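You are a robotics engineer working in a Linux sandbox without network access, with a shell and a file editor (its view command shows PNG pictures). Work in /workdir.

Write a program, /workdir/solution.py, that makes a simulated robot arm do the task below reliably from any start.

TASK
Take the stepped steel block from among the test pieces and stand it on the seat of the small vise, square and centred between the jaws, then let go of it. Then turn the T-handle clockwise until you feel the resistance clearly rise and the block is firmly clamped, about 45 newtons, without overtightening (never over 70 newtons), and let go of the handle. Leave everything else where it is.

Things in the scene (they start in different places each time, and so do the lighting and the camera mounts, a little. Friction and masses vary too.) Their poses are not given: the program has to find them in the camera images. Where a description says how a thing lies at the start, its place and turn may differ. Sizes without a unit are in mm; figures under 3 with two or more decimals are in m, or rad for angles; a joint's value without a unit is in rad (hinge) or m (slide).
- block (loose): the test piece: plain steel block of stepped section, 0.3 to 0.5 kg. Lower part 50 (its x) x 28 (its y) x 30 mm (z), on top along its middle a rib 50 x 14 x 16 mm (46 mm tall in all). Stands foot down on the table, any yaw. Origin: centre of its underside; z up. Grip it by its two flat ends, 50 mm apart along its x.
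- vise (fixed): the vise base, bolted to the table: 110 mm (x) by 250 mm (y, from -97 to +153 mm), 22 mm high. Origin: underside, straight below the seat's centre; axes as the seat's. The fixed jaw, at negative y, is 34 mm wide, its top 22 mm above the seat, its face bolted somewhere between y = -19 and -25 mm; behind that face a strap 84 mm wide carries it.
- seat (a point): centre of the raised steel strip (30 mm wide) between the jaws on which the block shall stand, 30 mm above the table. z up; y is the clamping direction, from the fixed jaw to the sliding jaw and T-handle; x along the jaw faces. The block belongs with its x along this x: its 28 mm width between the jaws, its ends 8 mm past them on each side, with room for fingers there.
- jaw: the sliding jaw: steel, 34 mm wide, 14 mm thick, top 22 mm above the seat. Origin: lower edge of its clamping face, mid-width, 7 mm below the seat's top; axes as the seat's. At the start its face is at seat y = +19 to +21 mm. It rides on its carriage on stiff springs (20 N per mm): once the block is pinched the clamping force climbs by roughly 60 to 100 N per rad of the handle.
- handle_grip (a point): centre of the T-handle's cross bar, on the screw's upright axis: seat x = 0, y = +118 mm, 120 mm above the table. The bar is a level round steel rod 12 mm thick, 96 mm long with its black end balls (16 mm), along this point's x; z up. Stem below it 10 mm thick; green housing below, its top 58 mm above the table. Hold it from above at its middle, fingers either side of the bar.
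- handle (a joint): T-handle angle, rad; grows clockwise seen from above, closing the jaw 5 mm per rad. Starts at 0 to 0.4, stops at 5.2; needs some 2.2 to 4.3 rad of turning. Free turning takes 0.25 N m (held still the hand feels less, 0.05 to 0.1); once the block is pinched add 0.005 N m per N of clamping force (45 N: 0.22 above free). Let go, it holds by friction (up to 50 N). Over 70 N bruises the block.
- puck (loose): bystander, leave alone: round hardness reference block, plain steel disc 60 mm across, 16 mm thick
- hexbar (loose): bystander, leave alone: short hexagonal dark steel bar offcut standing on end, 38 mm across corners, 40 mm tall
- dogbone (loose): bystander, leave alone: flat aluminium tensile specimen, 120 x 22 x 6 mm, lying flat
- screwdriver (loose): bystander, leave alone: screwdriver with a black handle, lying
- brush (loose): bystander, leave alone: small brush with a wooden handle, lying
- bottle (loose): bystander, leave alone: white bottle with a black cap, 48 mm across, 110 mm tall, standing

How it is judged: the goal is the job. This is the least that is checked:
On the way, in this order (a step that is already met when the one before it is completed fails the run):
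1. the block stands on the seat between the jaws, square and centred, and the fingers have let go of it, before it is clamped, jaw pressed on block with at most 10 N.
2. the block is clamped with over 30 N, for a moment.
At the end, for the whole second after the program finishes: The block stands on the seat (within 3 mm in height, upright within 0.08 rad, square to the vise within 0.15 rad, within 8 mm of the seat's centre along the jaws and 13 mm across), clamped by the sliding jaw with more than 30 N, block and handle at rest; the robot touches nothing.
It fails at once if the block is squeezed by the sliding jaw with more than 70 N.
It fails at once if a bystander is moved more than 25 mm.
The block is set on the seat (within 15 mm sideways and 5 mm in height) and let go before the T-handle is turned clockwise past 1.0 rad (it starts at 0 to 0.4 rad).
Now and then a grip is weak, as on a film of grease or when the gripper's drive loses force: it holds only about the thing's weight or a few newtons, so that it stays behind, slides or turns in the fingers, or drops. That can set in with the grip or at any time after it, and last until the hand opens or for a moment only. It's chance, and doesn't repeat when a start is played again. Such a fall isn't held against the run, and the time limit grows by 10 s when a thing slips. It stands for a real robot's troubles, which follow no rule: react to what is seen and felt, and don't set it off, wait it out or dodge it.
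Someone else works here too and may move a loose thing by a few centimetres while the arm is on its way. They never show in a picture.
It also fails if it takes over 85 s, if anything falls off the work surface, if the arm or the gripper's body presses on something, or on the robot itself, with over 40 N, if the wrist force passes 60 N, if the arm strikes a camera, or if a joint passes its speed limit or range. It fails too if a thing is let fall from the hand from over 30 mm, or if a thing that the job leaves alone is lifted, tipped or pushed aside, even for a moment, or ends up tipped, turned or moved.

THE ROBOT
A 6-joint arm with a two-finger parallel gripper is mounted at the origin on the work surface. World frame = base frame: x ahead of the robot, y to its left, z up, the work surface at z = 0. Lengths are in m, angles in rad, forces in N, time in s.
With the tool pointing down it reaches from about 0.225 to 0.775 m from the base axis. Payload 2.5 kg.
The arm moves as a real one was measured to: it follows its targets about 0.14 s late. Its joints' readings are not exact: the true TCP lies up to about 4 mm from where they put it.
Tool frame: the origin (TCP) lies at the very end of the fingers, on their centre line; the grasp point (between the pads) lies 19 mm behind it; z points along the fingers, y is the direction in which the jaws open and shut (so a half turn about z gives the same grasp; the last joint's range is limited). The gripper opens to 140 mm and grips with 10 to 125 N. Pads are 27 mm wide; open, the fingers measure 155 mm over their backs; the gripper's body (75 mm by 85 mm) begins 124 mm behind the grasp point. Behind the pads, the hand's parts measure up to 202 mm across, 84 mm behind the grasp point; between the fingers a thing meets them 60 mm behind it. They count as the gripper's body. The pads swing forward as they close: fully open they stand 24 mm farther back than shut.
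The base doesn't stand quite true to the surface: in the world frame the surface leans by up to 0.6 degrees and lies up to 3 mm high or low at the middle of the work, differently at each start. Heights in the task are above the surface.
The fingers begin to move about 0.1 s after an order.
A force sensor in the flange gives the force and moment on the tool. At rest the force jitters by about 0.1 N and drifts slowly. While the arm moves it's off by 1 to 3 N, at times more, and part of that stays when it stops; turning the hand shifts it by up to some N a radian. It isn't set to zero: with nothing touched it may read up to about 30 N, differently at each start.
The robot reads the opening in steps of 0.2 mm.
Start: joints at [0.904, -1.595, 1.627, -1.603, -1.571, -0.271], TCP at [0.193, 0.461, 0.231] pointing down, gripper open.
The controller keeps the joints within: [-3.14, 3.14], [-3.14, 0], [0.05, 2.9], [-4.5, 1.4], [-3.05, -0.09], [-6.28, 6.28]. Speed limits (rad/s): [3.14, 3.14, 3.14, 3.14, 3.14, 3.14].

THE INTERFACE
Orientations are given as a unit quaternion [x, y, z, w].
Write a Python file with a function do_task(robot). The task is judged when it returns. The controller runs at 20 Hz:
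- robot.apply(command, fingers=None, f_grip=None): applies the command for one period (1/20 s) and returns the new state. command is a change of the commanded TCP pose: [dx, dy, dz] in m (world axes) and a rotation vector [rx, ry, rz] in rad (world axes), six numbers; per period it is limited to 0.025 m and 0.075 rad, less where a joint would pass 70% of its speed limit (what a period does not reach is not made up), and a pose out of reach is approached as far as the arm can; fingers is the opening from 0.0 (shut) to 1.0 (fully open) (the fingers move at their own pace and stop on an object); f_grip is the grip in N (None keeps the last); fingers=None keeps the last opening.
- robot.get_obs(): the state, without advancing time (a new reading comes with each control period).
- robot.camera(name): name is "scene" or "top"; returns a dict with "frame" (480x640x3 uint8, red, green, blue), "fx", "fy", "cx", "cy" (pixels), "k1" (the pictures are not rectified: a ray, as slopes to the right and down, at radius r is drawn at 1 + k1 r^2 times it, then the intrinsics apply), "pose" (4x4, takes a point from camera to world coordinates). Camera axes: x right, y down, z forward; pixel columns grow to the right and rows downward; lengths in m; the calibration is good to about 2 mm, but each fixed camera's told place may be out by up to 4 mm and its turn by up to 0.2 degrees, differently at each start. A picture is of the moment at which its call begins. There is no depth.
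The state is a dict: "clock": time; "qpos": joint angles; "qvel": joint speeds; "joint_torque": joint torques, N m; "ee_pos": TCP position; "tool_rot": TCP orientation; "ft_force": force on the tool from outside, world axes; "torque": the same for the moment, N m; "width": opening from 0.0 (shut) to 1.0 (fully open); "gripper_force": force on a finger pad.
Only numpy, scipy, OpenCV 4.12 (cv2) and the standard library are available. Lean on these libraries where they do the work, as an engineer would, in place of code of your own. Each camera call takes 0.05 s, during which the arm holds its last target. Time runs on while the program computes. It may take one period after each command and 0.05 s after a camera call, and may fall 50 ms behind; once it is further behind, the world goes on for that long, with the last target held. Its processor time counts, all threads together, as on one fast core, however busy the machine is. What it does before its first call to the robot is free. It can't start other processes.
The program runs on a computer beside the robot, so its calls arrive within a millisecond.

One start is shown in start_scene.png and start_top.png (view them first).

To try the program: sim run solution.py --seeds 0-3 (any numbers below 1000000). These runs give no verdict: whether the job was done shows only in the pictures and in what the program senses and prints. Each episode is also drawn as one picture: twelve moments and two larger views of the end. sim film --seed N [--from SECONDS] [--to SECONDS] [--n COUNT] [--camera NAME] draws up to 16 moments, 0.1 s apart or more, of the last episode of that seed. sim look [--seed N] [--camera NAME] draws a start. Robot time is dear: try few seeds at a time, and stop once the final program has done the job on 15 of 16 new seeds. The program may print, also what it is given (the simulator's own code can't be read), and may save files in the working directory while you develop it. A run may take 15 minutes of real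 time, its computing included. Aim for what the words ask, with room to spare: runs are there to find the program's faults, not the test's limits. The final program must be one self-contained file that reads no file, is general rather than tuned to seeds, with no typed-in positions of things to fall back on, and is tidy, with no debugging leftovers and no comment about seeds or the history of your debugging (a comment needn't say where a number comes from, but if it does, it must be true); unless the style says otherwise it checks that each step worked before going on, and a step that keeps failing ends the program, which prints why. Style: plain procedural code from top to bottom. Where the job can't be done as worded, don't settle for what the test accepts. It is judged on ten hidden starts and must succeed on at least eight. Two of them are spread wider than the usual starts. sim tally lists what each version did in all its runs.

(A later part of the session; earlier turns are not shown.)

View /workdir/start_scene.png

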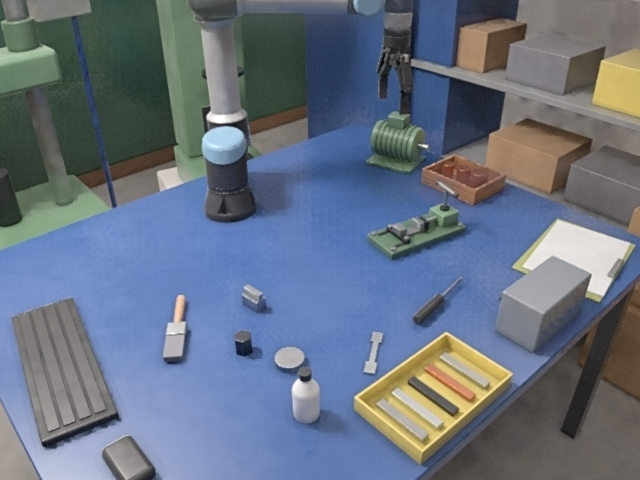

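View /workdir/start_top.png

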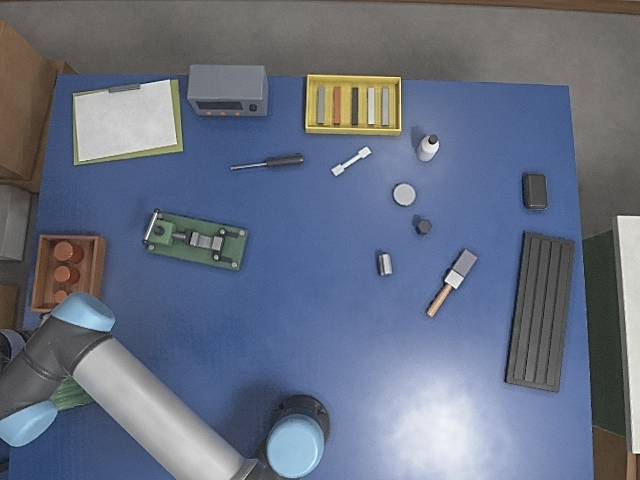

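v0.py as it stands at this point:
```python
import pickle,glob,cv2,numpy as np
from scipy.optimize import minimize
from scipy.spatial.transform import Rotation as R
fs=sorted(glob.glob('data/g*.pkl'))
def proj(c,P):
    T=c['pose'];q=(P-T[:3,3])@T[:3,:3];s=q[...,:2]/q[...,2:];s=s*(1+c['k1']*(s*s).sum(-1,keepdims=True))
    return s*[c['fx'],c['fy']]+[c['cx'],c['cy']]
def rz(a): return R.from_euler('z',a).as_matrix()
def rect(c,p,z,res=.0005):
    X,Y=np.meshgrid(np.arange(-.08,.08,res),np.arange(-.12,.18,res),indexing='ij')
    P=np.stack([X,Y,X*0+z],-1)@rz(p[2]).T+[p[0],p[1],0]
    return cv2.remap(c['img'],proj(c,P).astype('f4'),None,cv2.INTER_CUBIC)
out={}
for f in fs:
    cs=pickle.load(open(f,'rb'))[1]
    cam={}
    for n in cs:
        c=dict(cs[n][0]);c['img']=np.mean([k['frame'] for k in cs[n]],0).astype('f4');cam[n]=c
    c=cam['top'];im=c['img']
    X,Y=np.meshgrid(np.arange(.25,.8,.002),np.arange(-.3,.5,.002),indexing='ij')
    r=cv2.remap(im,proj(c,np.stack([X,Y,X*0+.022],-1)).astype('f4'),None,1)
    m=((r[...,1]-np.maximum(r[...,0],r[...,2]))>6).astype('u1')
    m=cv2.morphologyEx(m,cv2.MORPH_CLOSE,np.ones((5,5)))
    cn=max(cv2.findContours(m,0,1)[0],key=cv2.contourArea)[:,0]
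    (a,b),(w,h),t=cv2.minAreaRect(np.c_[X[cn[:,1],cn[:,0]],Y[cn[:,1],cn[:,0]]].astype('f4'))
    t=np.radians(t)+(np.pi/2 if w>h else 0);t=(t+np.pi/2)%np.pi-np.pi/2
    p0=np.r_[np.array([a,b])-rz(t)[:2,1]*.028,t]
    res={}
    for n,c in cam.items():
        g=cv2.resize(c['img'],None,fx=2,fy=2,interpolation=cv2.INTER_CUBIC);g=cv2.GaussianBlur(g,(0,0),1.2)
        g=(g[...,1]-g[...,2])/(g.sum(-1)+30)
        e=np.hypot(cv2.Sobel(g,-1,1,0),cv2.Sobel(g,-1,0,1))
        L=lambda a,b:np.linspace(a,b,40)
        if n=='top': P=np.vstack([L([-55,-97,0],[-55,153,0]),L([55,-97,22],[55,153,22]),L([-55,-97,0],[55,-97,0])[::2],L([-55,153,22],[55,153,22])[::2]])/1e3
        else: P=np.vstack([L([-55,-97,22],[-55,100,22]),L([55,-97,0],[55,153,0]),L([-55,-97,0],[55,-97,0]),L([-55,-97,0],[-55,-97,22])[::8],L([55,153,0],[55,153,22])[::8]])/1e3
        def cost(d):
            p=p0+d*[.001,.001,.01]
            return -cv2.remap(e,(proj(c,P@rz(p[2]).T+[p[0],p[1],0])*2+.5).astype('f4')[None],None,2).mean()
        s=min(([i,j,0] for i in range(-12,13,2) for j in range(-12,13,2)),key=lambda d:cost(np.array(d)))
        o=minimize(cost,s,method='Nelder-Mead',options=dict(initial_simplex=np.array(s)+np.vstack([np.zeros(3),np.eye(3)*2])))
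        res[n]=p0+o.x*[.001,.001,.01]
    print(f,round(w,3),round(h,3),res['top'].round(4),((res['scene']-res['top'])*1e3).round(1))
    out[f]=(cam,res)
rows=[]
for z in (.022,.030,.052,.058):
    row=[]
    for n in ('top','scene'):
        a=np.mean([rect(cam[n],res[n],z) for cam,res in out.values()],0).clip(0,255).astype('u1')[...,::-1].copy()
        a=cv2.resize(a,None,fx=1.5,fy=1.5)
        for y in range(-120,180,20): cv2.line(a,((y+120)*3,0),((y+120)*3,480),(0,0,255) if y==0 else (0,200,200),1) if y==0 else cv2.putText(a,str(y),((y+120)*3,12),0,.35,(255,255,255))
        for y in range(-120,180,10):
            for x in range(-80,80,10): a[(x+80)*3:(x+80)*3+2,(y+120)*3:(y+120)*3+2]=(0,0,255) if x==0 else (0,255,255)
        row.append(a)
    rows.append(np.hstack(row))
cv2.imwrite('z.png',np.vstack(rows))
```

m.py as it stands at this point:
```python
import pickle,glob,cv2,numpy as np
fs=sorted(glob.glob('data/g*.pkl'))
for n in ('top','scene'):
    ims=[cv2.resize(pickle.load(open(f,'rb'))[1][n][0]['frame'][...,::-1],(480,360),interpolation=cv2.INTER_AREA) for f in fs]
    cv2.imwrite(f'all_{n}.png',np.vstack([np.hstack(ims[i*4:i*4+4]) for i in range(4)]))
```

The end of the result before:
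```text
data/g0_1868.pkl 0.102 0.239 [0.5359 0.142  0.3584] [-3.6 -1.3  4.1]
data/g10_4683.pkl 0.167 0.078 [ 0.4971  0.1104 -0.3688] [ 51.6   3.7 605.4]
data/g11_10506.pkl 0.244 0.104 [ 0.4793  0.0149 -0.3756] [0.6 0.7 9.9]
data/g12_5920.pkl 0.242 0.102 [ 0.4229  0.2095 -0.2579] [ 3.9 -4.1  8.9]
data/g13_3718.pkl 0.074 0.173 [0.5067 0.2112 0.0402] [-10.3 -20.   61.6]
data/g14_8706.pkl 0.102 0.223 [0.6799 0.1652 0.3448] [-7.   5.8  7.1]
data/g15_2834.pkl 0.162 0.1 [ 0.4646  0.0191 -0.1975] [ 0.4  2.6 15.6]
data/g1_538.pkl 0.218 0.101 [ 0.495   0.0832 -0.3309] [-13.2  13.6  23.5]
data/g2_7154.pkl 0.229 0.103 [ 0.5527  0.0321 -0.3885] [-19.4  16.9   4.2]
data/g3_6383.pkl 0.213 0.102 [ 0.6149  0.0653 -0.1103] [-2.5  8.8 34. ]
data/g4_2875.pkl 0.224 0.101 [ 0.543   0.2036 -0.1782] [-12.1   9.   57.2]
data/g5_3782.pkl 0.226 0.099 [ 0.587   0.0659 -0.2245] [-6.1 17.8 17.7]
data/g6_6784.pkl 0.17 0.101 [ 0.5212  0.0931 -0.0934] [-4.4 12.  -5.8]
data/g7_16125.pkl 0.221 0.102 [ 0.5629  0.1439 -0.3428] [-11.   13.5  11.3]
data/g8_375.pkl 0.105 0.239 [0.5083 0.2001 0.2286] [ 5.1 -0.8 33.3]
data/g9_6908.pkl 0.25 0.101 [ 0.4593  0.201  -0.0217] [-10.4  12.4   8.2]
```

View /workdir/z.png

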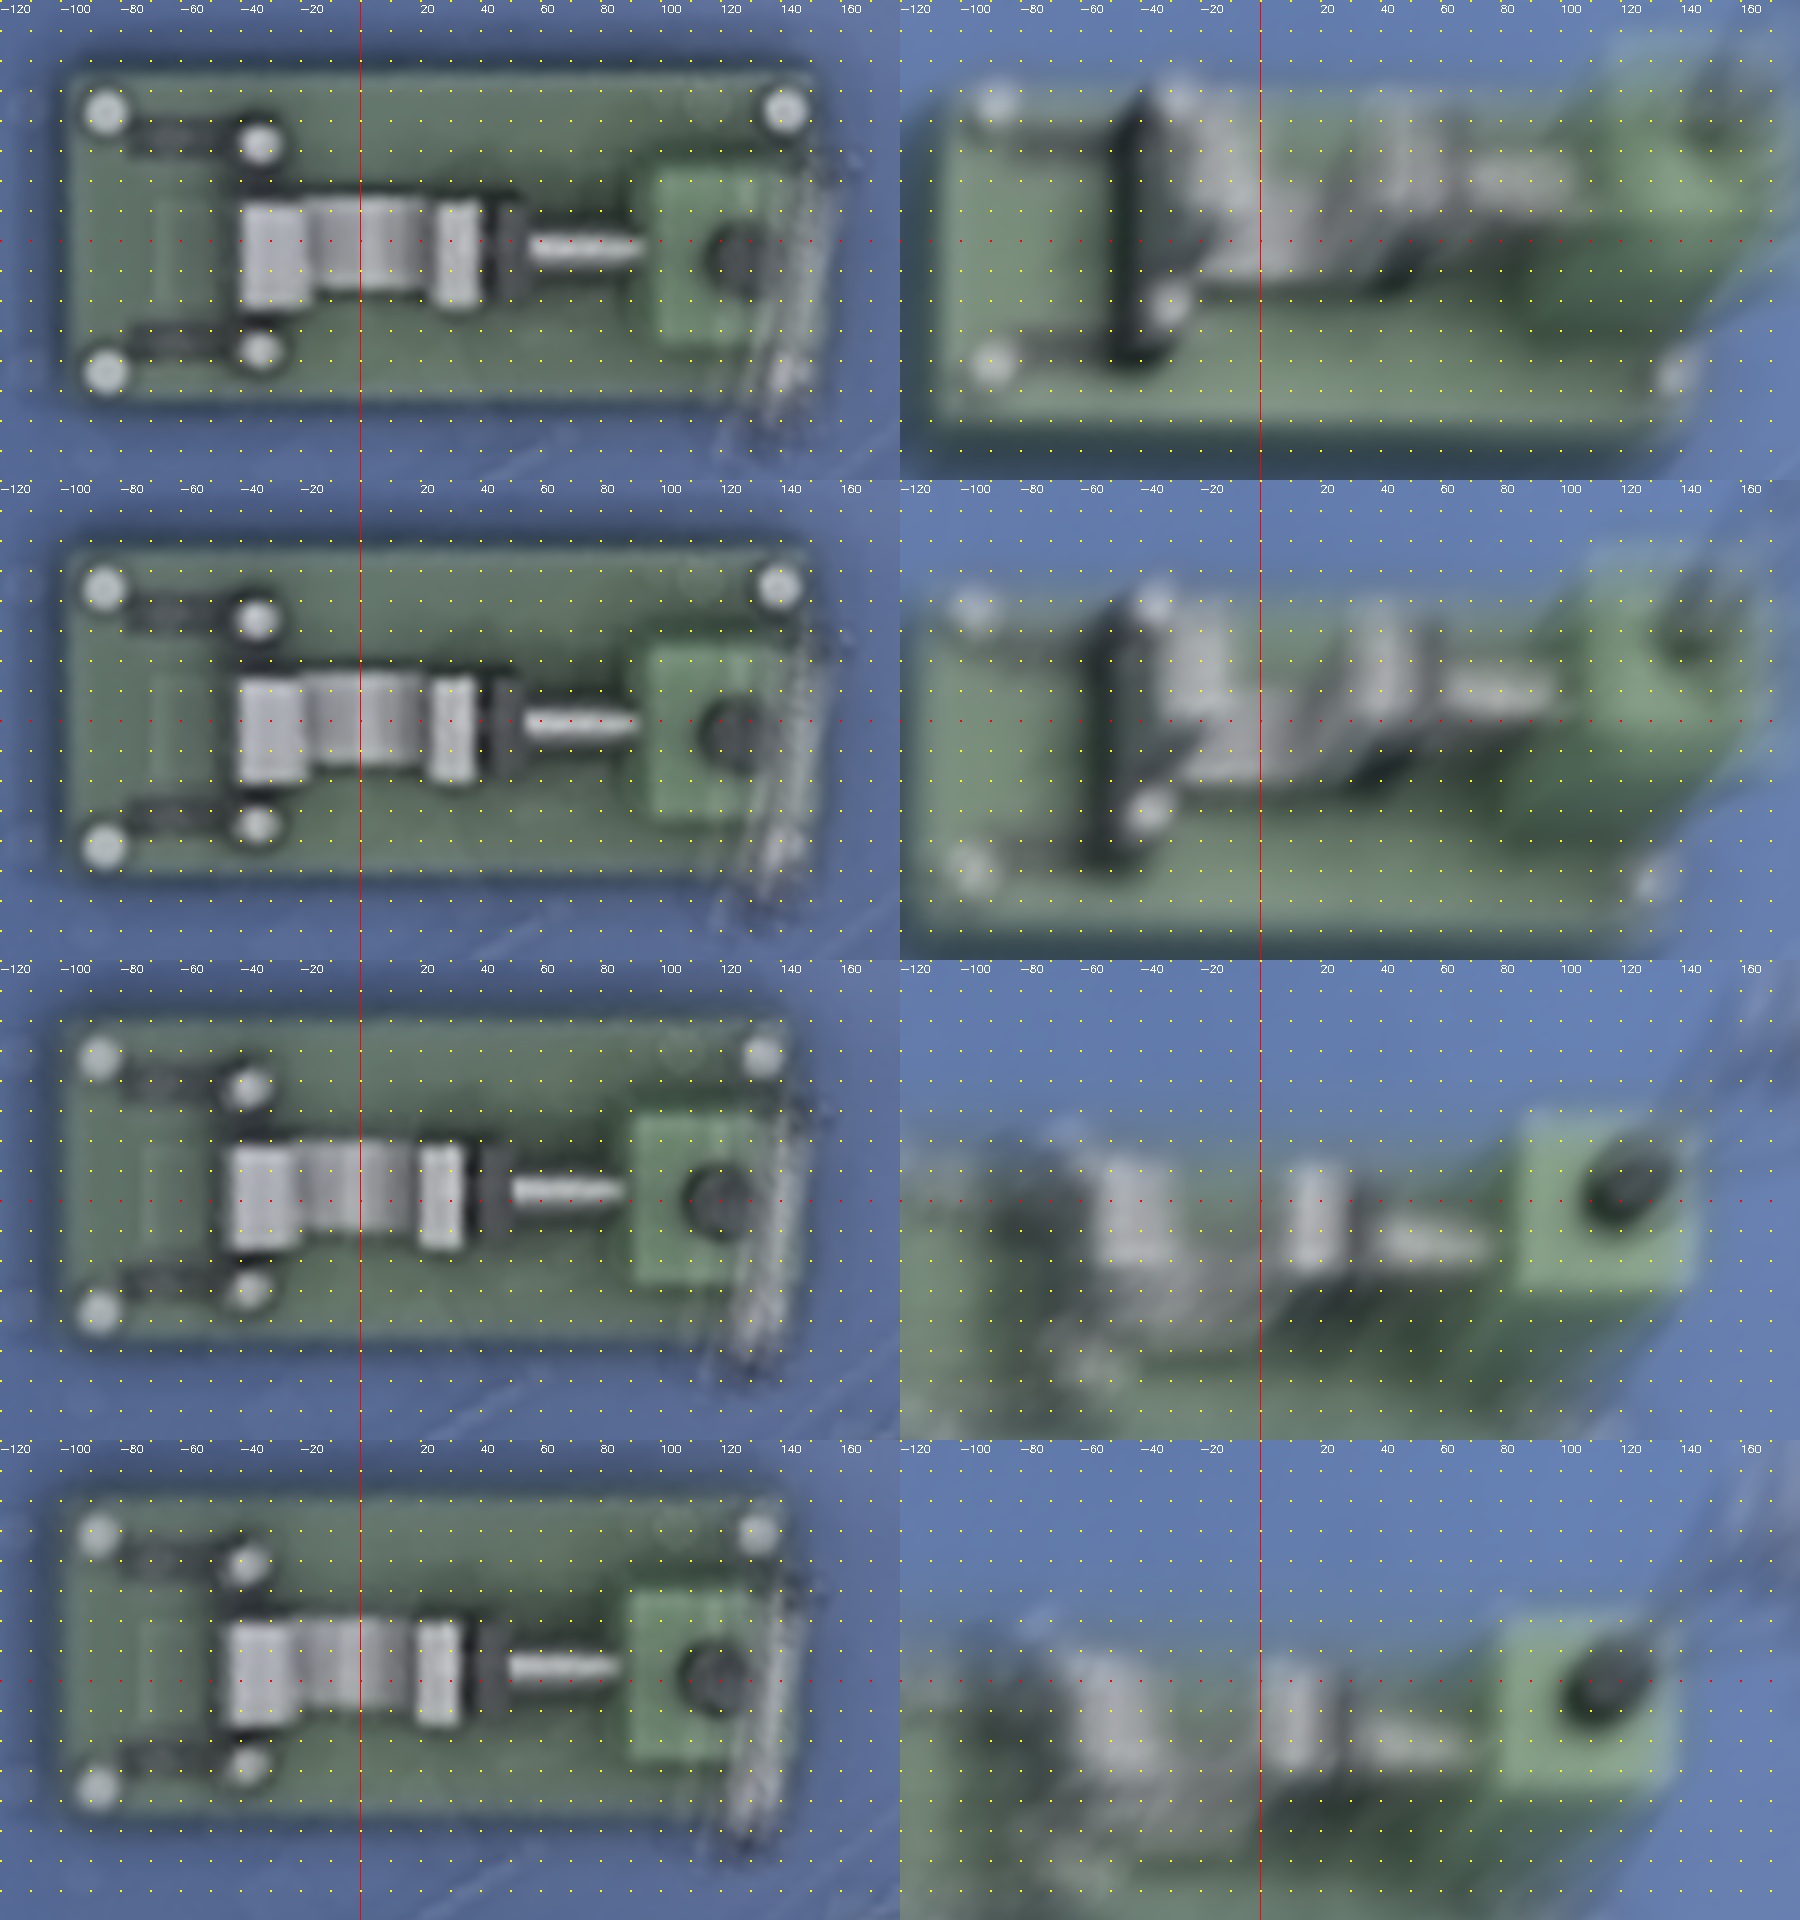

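```bash
cd /workdir; cat > vis.py <<'E'
import itertools

import cv2
import numpy as np
from scipy import ndimage
from scipy.optimize import minimize
from scipy.spatial.transform import Rotation

MM = 0.001
UP = np.array([0.0, 0.0, 1.0])

# Shapes are lists of boxes, (low corner, high corner), each in its thing's own frame.
BLOCK = MM * np.array([[[-25, -14, 0], [25, 14, 30]], [[-25, -7, 30], [25, 7, 46]]])
VISE = MM * np.array([
    [[-55, -97, 0], [55, 153, 22]],     # base
    [[-28, 90, 22], [28, 146, 58]],     # housing
    [[-17, 20, 23], [17, 34, 52]],      # sliding jaw
    [[-17, -42, 22], [17, -22, 52]],    # fixed jaw
])
VISE_BOLTS = MM * np.array([[x, y, 26] for x in (-43, 43) for y in (-85, 141)])
BOLT_RADIUS = 7 * MM
HANDLE_CENTRE = MM * np.array([0, 118, 120])
HANDLE_BAR = MM * np.array([[[-44, -6, -0.5], [44, 6, 0.5]]])


def turn_z(angle):
    c, s = np.cos(angle), np.sin(angle)
    return np.array([[c, -s, 0], [s, c, 0], [0, 0, 1]])


def project(view, points):
    """Pixels of world points."""
    local = (points - view["pose"][:3, 3]) @ view["pose"][:3, :3]
    slopes = local[..., :2] / local[..., 2:]
    slopes = slopes * (1 + view["k1"] * np.sum(slopes ** 2, axis=-1, keepdims=True))
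    return slopes * [view["fx"], view["fy"]] + [view["cx"], view["cy"]]


def sample(image, pixels):
    return cv2.remap(image, np.atleast_3d(pixels).astype(np.float32), None, cv2.INTER_LINEAR)


def make_view(shots):
    view = dict(shots[0])
    view["image"] = np.mean([s["frame"] for s in shots], axis=0, dtype=np.float32)
    fine = cv2.resize(np.sqrt(view["image"] + 10), None, fx=2, fy=2, interpolation=cv2.INTER_CUBIC)
    fine = cv2.GaussianBlur(fine, (0, 0), 1.0)
    gx, gy = (cv2.Sobel(fine, -1, dx, 1 - dx, scale=0.25) for dx in (1, 0))
    xx, xy, yy = (cv2.transform(a * b, np.ones((1, 3))) for a, b in ((gx, gx), (gx, gy), (gy, gy)))
    size = np.sqrt(xx + yy) + 1e-6
    weight = 1 / (size * (size + 0.8))
    view["edges"] = cv2.merge([(xx - yy) * weight, 2 * xy * weight])
    return view


def inside(points, boxes, margin):
    return np.any(np.all((points[:, None] > boxes[:, 0] - margin) & (points[:, None] < boxes[:, 1] + margin), axis=2), axis=1)


def box_edges(boxes, step):
    """Points on the creases of a union of boxes, with the creases' directions."""
    points, directions = [], []
    for low, high in boxes:
        for axis in range(3):
            count = max(1, round((high[axis] - low[axis]) / step))
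            a, b = np.eye(3)[[axis - 1, axis - 2]]
            along = low[axis] + (np.arange(count) + 0.5) / count * (high[axis] - low[axis])
            for u, v in itertools.product((low @ a, high @ a), (low @ b, high @ b)):
                line = u * a + v * b + along[:, None] * np.eye(3)[axis]
                solid = sum(inside(line + 1e-4 * (i * a + j * b), boxes, 0) for i in (-1, 1) for j in (-1, 1))
                points.append(line[solid % 2 == 1])
                directions.append(np.tile(np.eye(3)[axis], (len(points[-1]), 1)))
    return np.vstack(points), np.vstack(directions)


def make_model(boxes, step, discs=(), radius=0, hidden_by=()):
    points, directions = box_edges(boxes, step)
    angles = np.linspace(0, 2 * np.pi, 24, endpoint=False)
    ring = np.c_[np.cos(angles), np.sin(angles), 0 * angles]
    for centre in discs:
        points = np.vstack([points, centre + radius * ring])
        directions = np.vstack([directions, np.cross(UP, ring)])
    return {"points": points, "directions": directions, "solids": np.array([*boxes, *hidden_by])}


def outline(view, model, position, yaw):
    """The model's edge points that the camera sees, and their pixel normals as doubled angles."""
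    rotation = turn_z(yaw)
    rays = (view["pose"][:3, 3] - position) @ rotation - model["points"]
    shrunk = model["solids"] + np.array([[2e-4], [-2e-4]])
    hits = (shrunk[None] - model["points"][:, None, None]) / rays[:, None, None]
    enter, leave = hits.min(axis=2).max(axis=2), hits.max(axis=2).min(axis=2)
    seen = ~np.any((enter < leave) & (leave > 0), axis=1)
    points = model["points"][seen]
    world = position + points @ rotation.T
    tangent = project(view, world + MM * model["directions"][seen] @ rotation.T) - project(view, world)
    angle = 2 * np.arctan2(tangent[:, 0], -tangent[:, 1])
    length = np.linalg.norm(tangent, axis=1)
    return points, np.c_[np.cos(angle), np.sin(angle)] * (length / length.sum())[:, None]


def edge_scores(view, shape, position, yaw, shifts):
    """How well the picture's edges follow an outline, for each of some pixel shifts."""
    points, normals = shape
    pixels = project(view, position + points @ turn_z(yaw).T) + shifts[:, None]
    return np.einsum("spk,pk->s", sample(view["edges"], 2 * pixels + 0.5), normals)


def search(views, model, position, yaws, reach, step=2.5 * MM, slack=0):
    """Best (score, position, yaw) on a level grid around a position."""
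    axis = np.arange(-reach, reach + step / 2, step)
    grid = position + np.array([[x, y, 0] for x in axis for y in axis])
    best = (-np.inf, position, yaws[0])
    for yaw in yaws:
        total = 0
        for i, view in enumerate(views):
            scores = edge_scores(view, outline(view, model, position, yaw), position, yaw,
                                 project(view, grid) - project(view, position))
            if i and slack:
                scores = ndimage.maximum_filter(scores.reshape(len(axis), -1), 2 * slack + 1).ravel()
            total = total + scores / len(views)
        if total.max() > best[0]:
            best = (total.max(), grid[total.argmax()], yaw)
    return best


def refine(views, model, position, yaw, lever=0.025):
    shapes = [outline(view, model, position, yaw) for view in views]
    def pose(p):
        return position + [p[0] * MM, p[1] * MM, 0], yaw + p[2] * MM / lever
    def cost(p):
        shifts = np.r_[0, 0, p[3:] * 0.4].reshape(-1, 1, 2)
        return 0.002 * np.sum(p[3:] ** 2) - np.mean([edge_scores(v, s, *pose(p), d) for v, s, d in zip(views, shapes, shifts)])
    n = 1 + 2 * len(views)
    fit = minimize(cost, np.zeros(n), method="Nelder-Mead",
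                   options={"initial_simplex": np.vstack([np.zeros(n), 1.5 * np.eye(n)]), "xatol": 0.05, "fatol": 1e-3})
    return (-fit.fun, *pose(fit.x))


VISE_MODEL = make_model(VISE, 4 * MM, VISE_BOLTS, BOLT_RADIUS)
BLOCK_MODEL = make_model(BLOCK, 3 * MM)
CELL = 2.5 * MM
GRID = np.stack(np.meshgrid(np.arange(0.1, 0.85, CELL), np.arange(-0.6, 0.6, CELL), [0.0], indexing="ij"), axis=-1)[:, :, 0]


def plan_image(view, height):
    return sample(view["image"], project(view, GRID + height * UP))


def find_vise(top, scene):
    plan = plan_image(top, 0.022)
    green = np.clip((plan[..., 1] - np.maximum(plan[..., 0], plan[..., 2] - 8)) / 8, 0, 1)
    best = []
    for yaw in np.arange(0, np.pi, 0.1):
        axis = np.arange(-60, 61) * CELL
        local = np.stack(np.meshgrid(axis, axis, [0.0], indexing="ij"), axis=-1)[:, :, 0] @ turn_z(yaw)
        out = np.maximum(abs(local[..., 0]) - 0.055, abs(local[..., 1]) - 0.125)
        match = cv2.filter2D(green, -1, (out < 0) - 1.0 * ((out > 0) & (out < 0.015)), borderType=cv2.BORDER_CONSTANT)
        best.append((match.max(), GRID.reshape(-1, 3)[match.argmax()], yaw))
    _, middle, yaw = max(best, key=lambda b: b[0])
    _, position, yaw = max((search([top], VISE_MODEL, middle - 0.028 * turn_z(a)[:, 1], a + np.arange(-0.15, 0.16, 0.025), 0.02)
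                            for a in (yaw, yaw - np.pi)), key=lambda f: f[0])
    a = refine([top], VISE_MODEL, position, yaw, 0.08)
    _, position, yaw = search([scene], VISE_MODEL, a[1], [a[2]], 0.02, 2 * MM)
    b = refine([scene], VISE_MODEL, position, yaw, 0.08)
    return a, b
E
cat > t1.py <<'E'
from vis import *
import pickle,glob,time
fs=sorted(glob.glob('data/g*.pkl'))
def overlay(view,model,pos,yaw,w,h,s,cen=None):
    pts,_=outline(view,model,pos,yaw);uv=project(view,pos+pts@turn_z(yaw).T)
    c=((uv.min(0)+uv.max(0))/2).astype(int)
    im=cv2.getRectSubPix(view['image'].astype('u1'),(2*w+1,2*h+1),(float(c[0]),float(c[1])))
    im=cv2.resize(im,None,fx=s,fy=s,interpolation=cv2.INTER_CUBIC)[...,::-1].copy()
    for p in (uv-c+[w,h]+.5)*s-.5: cv2.circle(im,tuple(np.round(p).astype(int).tolist()),1 if s>4 else 0,(0,0,255),-1)
    return im
if __name__=='__main__':
  ims=[];R=[]
  for f in fs:
    cs=pickle.load(open(f,'rb'))[1];t=time.process_time()
    top,scene=make_view(cs['top']),make_view(cs['scene']);t1=time.process_time()
    a,b=find_vise(top,scene)
    print(f,np.round([a[0],b[0],*a[1][:2],a[2]],3),((b[1]-a[1])*1e3).round(1),round(b[2]-a[2],3),round(t1-t,2),round(time.process_time()-t1,2))
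    ims.append(np.hstack([overlay(top,VISE_MODEL,*a[1:],60,40,4),overlay(scene,VISE_MODEL,*b[1:],60,40,4)]))
    R.append((top,scene,a,b))
  cv2.imwrite('z.png',np.vstack([np.hstack(ims[i*2:i*2+2]) for i in range(6)]))
  rows=[]
  for z in (.022,.026,.052,.058):
    row=[]
    for k in (0,1):
        X,Y=np.meshgrid(np.arange(-.08,.08,1/3000),np.arange(-.12,.18,1/3000),indexing='ij')
        a=np.mean([sample(r[k]['image'],project(r[k],np.stack([X,Y,X*0+z],-1)@turn_z(r[2+k][2]).T+r[2+k][1])) for r in R],0).clip(0,255).astype('u1')[...,::-1].copy()
        for y in range(-120,180,20): cv2.putText(a,str(y),((y+120)*3,12),0,.35,(255,255,255))
        for y in range(-120,180,10):
            for x in range(-80,80,10): a[(x+80)*3:(x+80)*3+2,(y+120)*3:(y+120)*3+2]=(0,0,255) if x==0 or y==0 else (0,255,255)
        row.append(a)
    rows.append(np.hstack(row))
  cv2.imwrite('zb.png',np.vstack(rows))
E
OMP_NUM_THREADS=1 python3 t1.py
```

View /workdir/z.png

View /workdir/zb.png

```text
data/g0_1868.pkl [0.484 0.388 0.534 0.142 0.356] [ 4.8 -7.6  0. ] 0.001 1.21 1.05
data/g10_4683.pkl [0.408 0.374 0.556 0.093 0.19 ] [0.2 6.1 0. ] 0.001 0.46 1.15
data/g11_10506.pkl [ 0.515  0.418  0.479  0.015 -0.374] [ 3.6 -4.9  0. ] -0.011 0.74 1.05
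data/g12_5920.pkl [ 0.542  0.351  0.424  0.209 -0.26 ] [ 8.5 -8.4  0. ] -0.006 0.7 1.05
data/g13_3718.pkl [0.485 0.43  0.505 0.186 0.054] [-2.8 -3.8  0. ] -0.005 0.67 1.03
data/g14_8706.pkl [0.523 0.293 0.676 0.165 0.346] [ 0.8 -1.6  0. ] -0.005 0.7 1.04
data/g15_2834.pkl [ 0.493  0.359  0.466  0.018 -0.192] [ 3.3 -3.3  0. ] 0.005 0.93 1.02
data/g1_538.pkl [ 0.497  0.427  0.494  0.085 -0.321] [-6.6  3.5  0. ] 0.009 0.61 1.09
data/g2_7154.pkl [ 0.49   0.461  0.552  0.033 -0.39 ] [-15.8   9.2   0. ] 0.001 0.65 1.02
data/g3_6383.pkl [ 0.491  0.388  0.613  0.067 -0.1  ] [ 0.8 -0.6  0. ] -0.003 0.96 1.04
data/g4_2875.pkl [ 0.458  0.448  0.541  0.203 -0.175] [-3.  0.  0.] 0.009 0.41 1.06
data/g5_3782.pkl [ 0.492  0.35   0.585  0.067 -0.217] [-1.8  6.2  0. ] -0.001 0.4 1.08
data/g6_6784.pkl [ 0.47   0.359  0.521  0.093 -0.095] [-1.5  2.4  0. ] -0.01 0.31 1.06
data/g7_16125.pkl [ 0.421  0.34   0.561  0.142 -0.339] [-6.5  7.   0. ] -0.015 0.36 1.09
data/g8_375.pkl [0.507 0.358 0.508 0.199 0.231] [ 8.8 -5.5  0. ] -0.004 0.29 1.08
data/g9_6908.pkl [ 0.489  0.452  0.459  0.201 -0.009] [-9.5  3.2  0. ] -0.001 0.32 1.11
```

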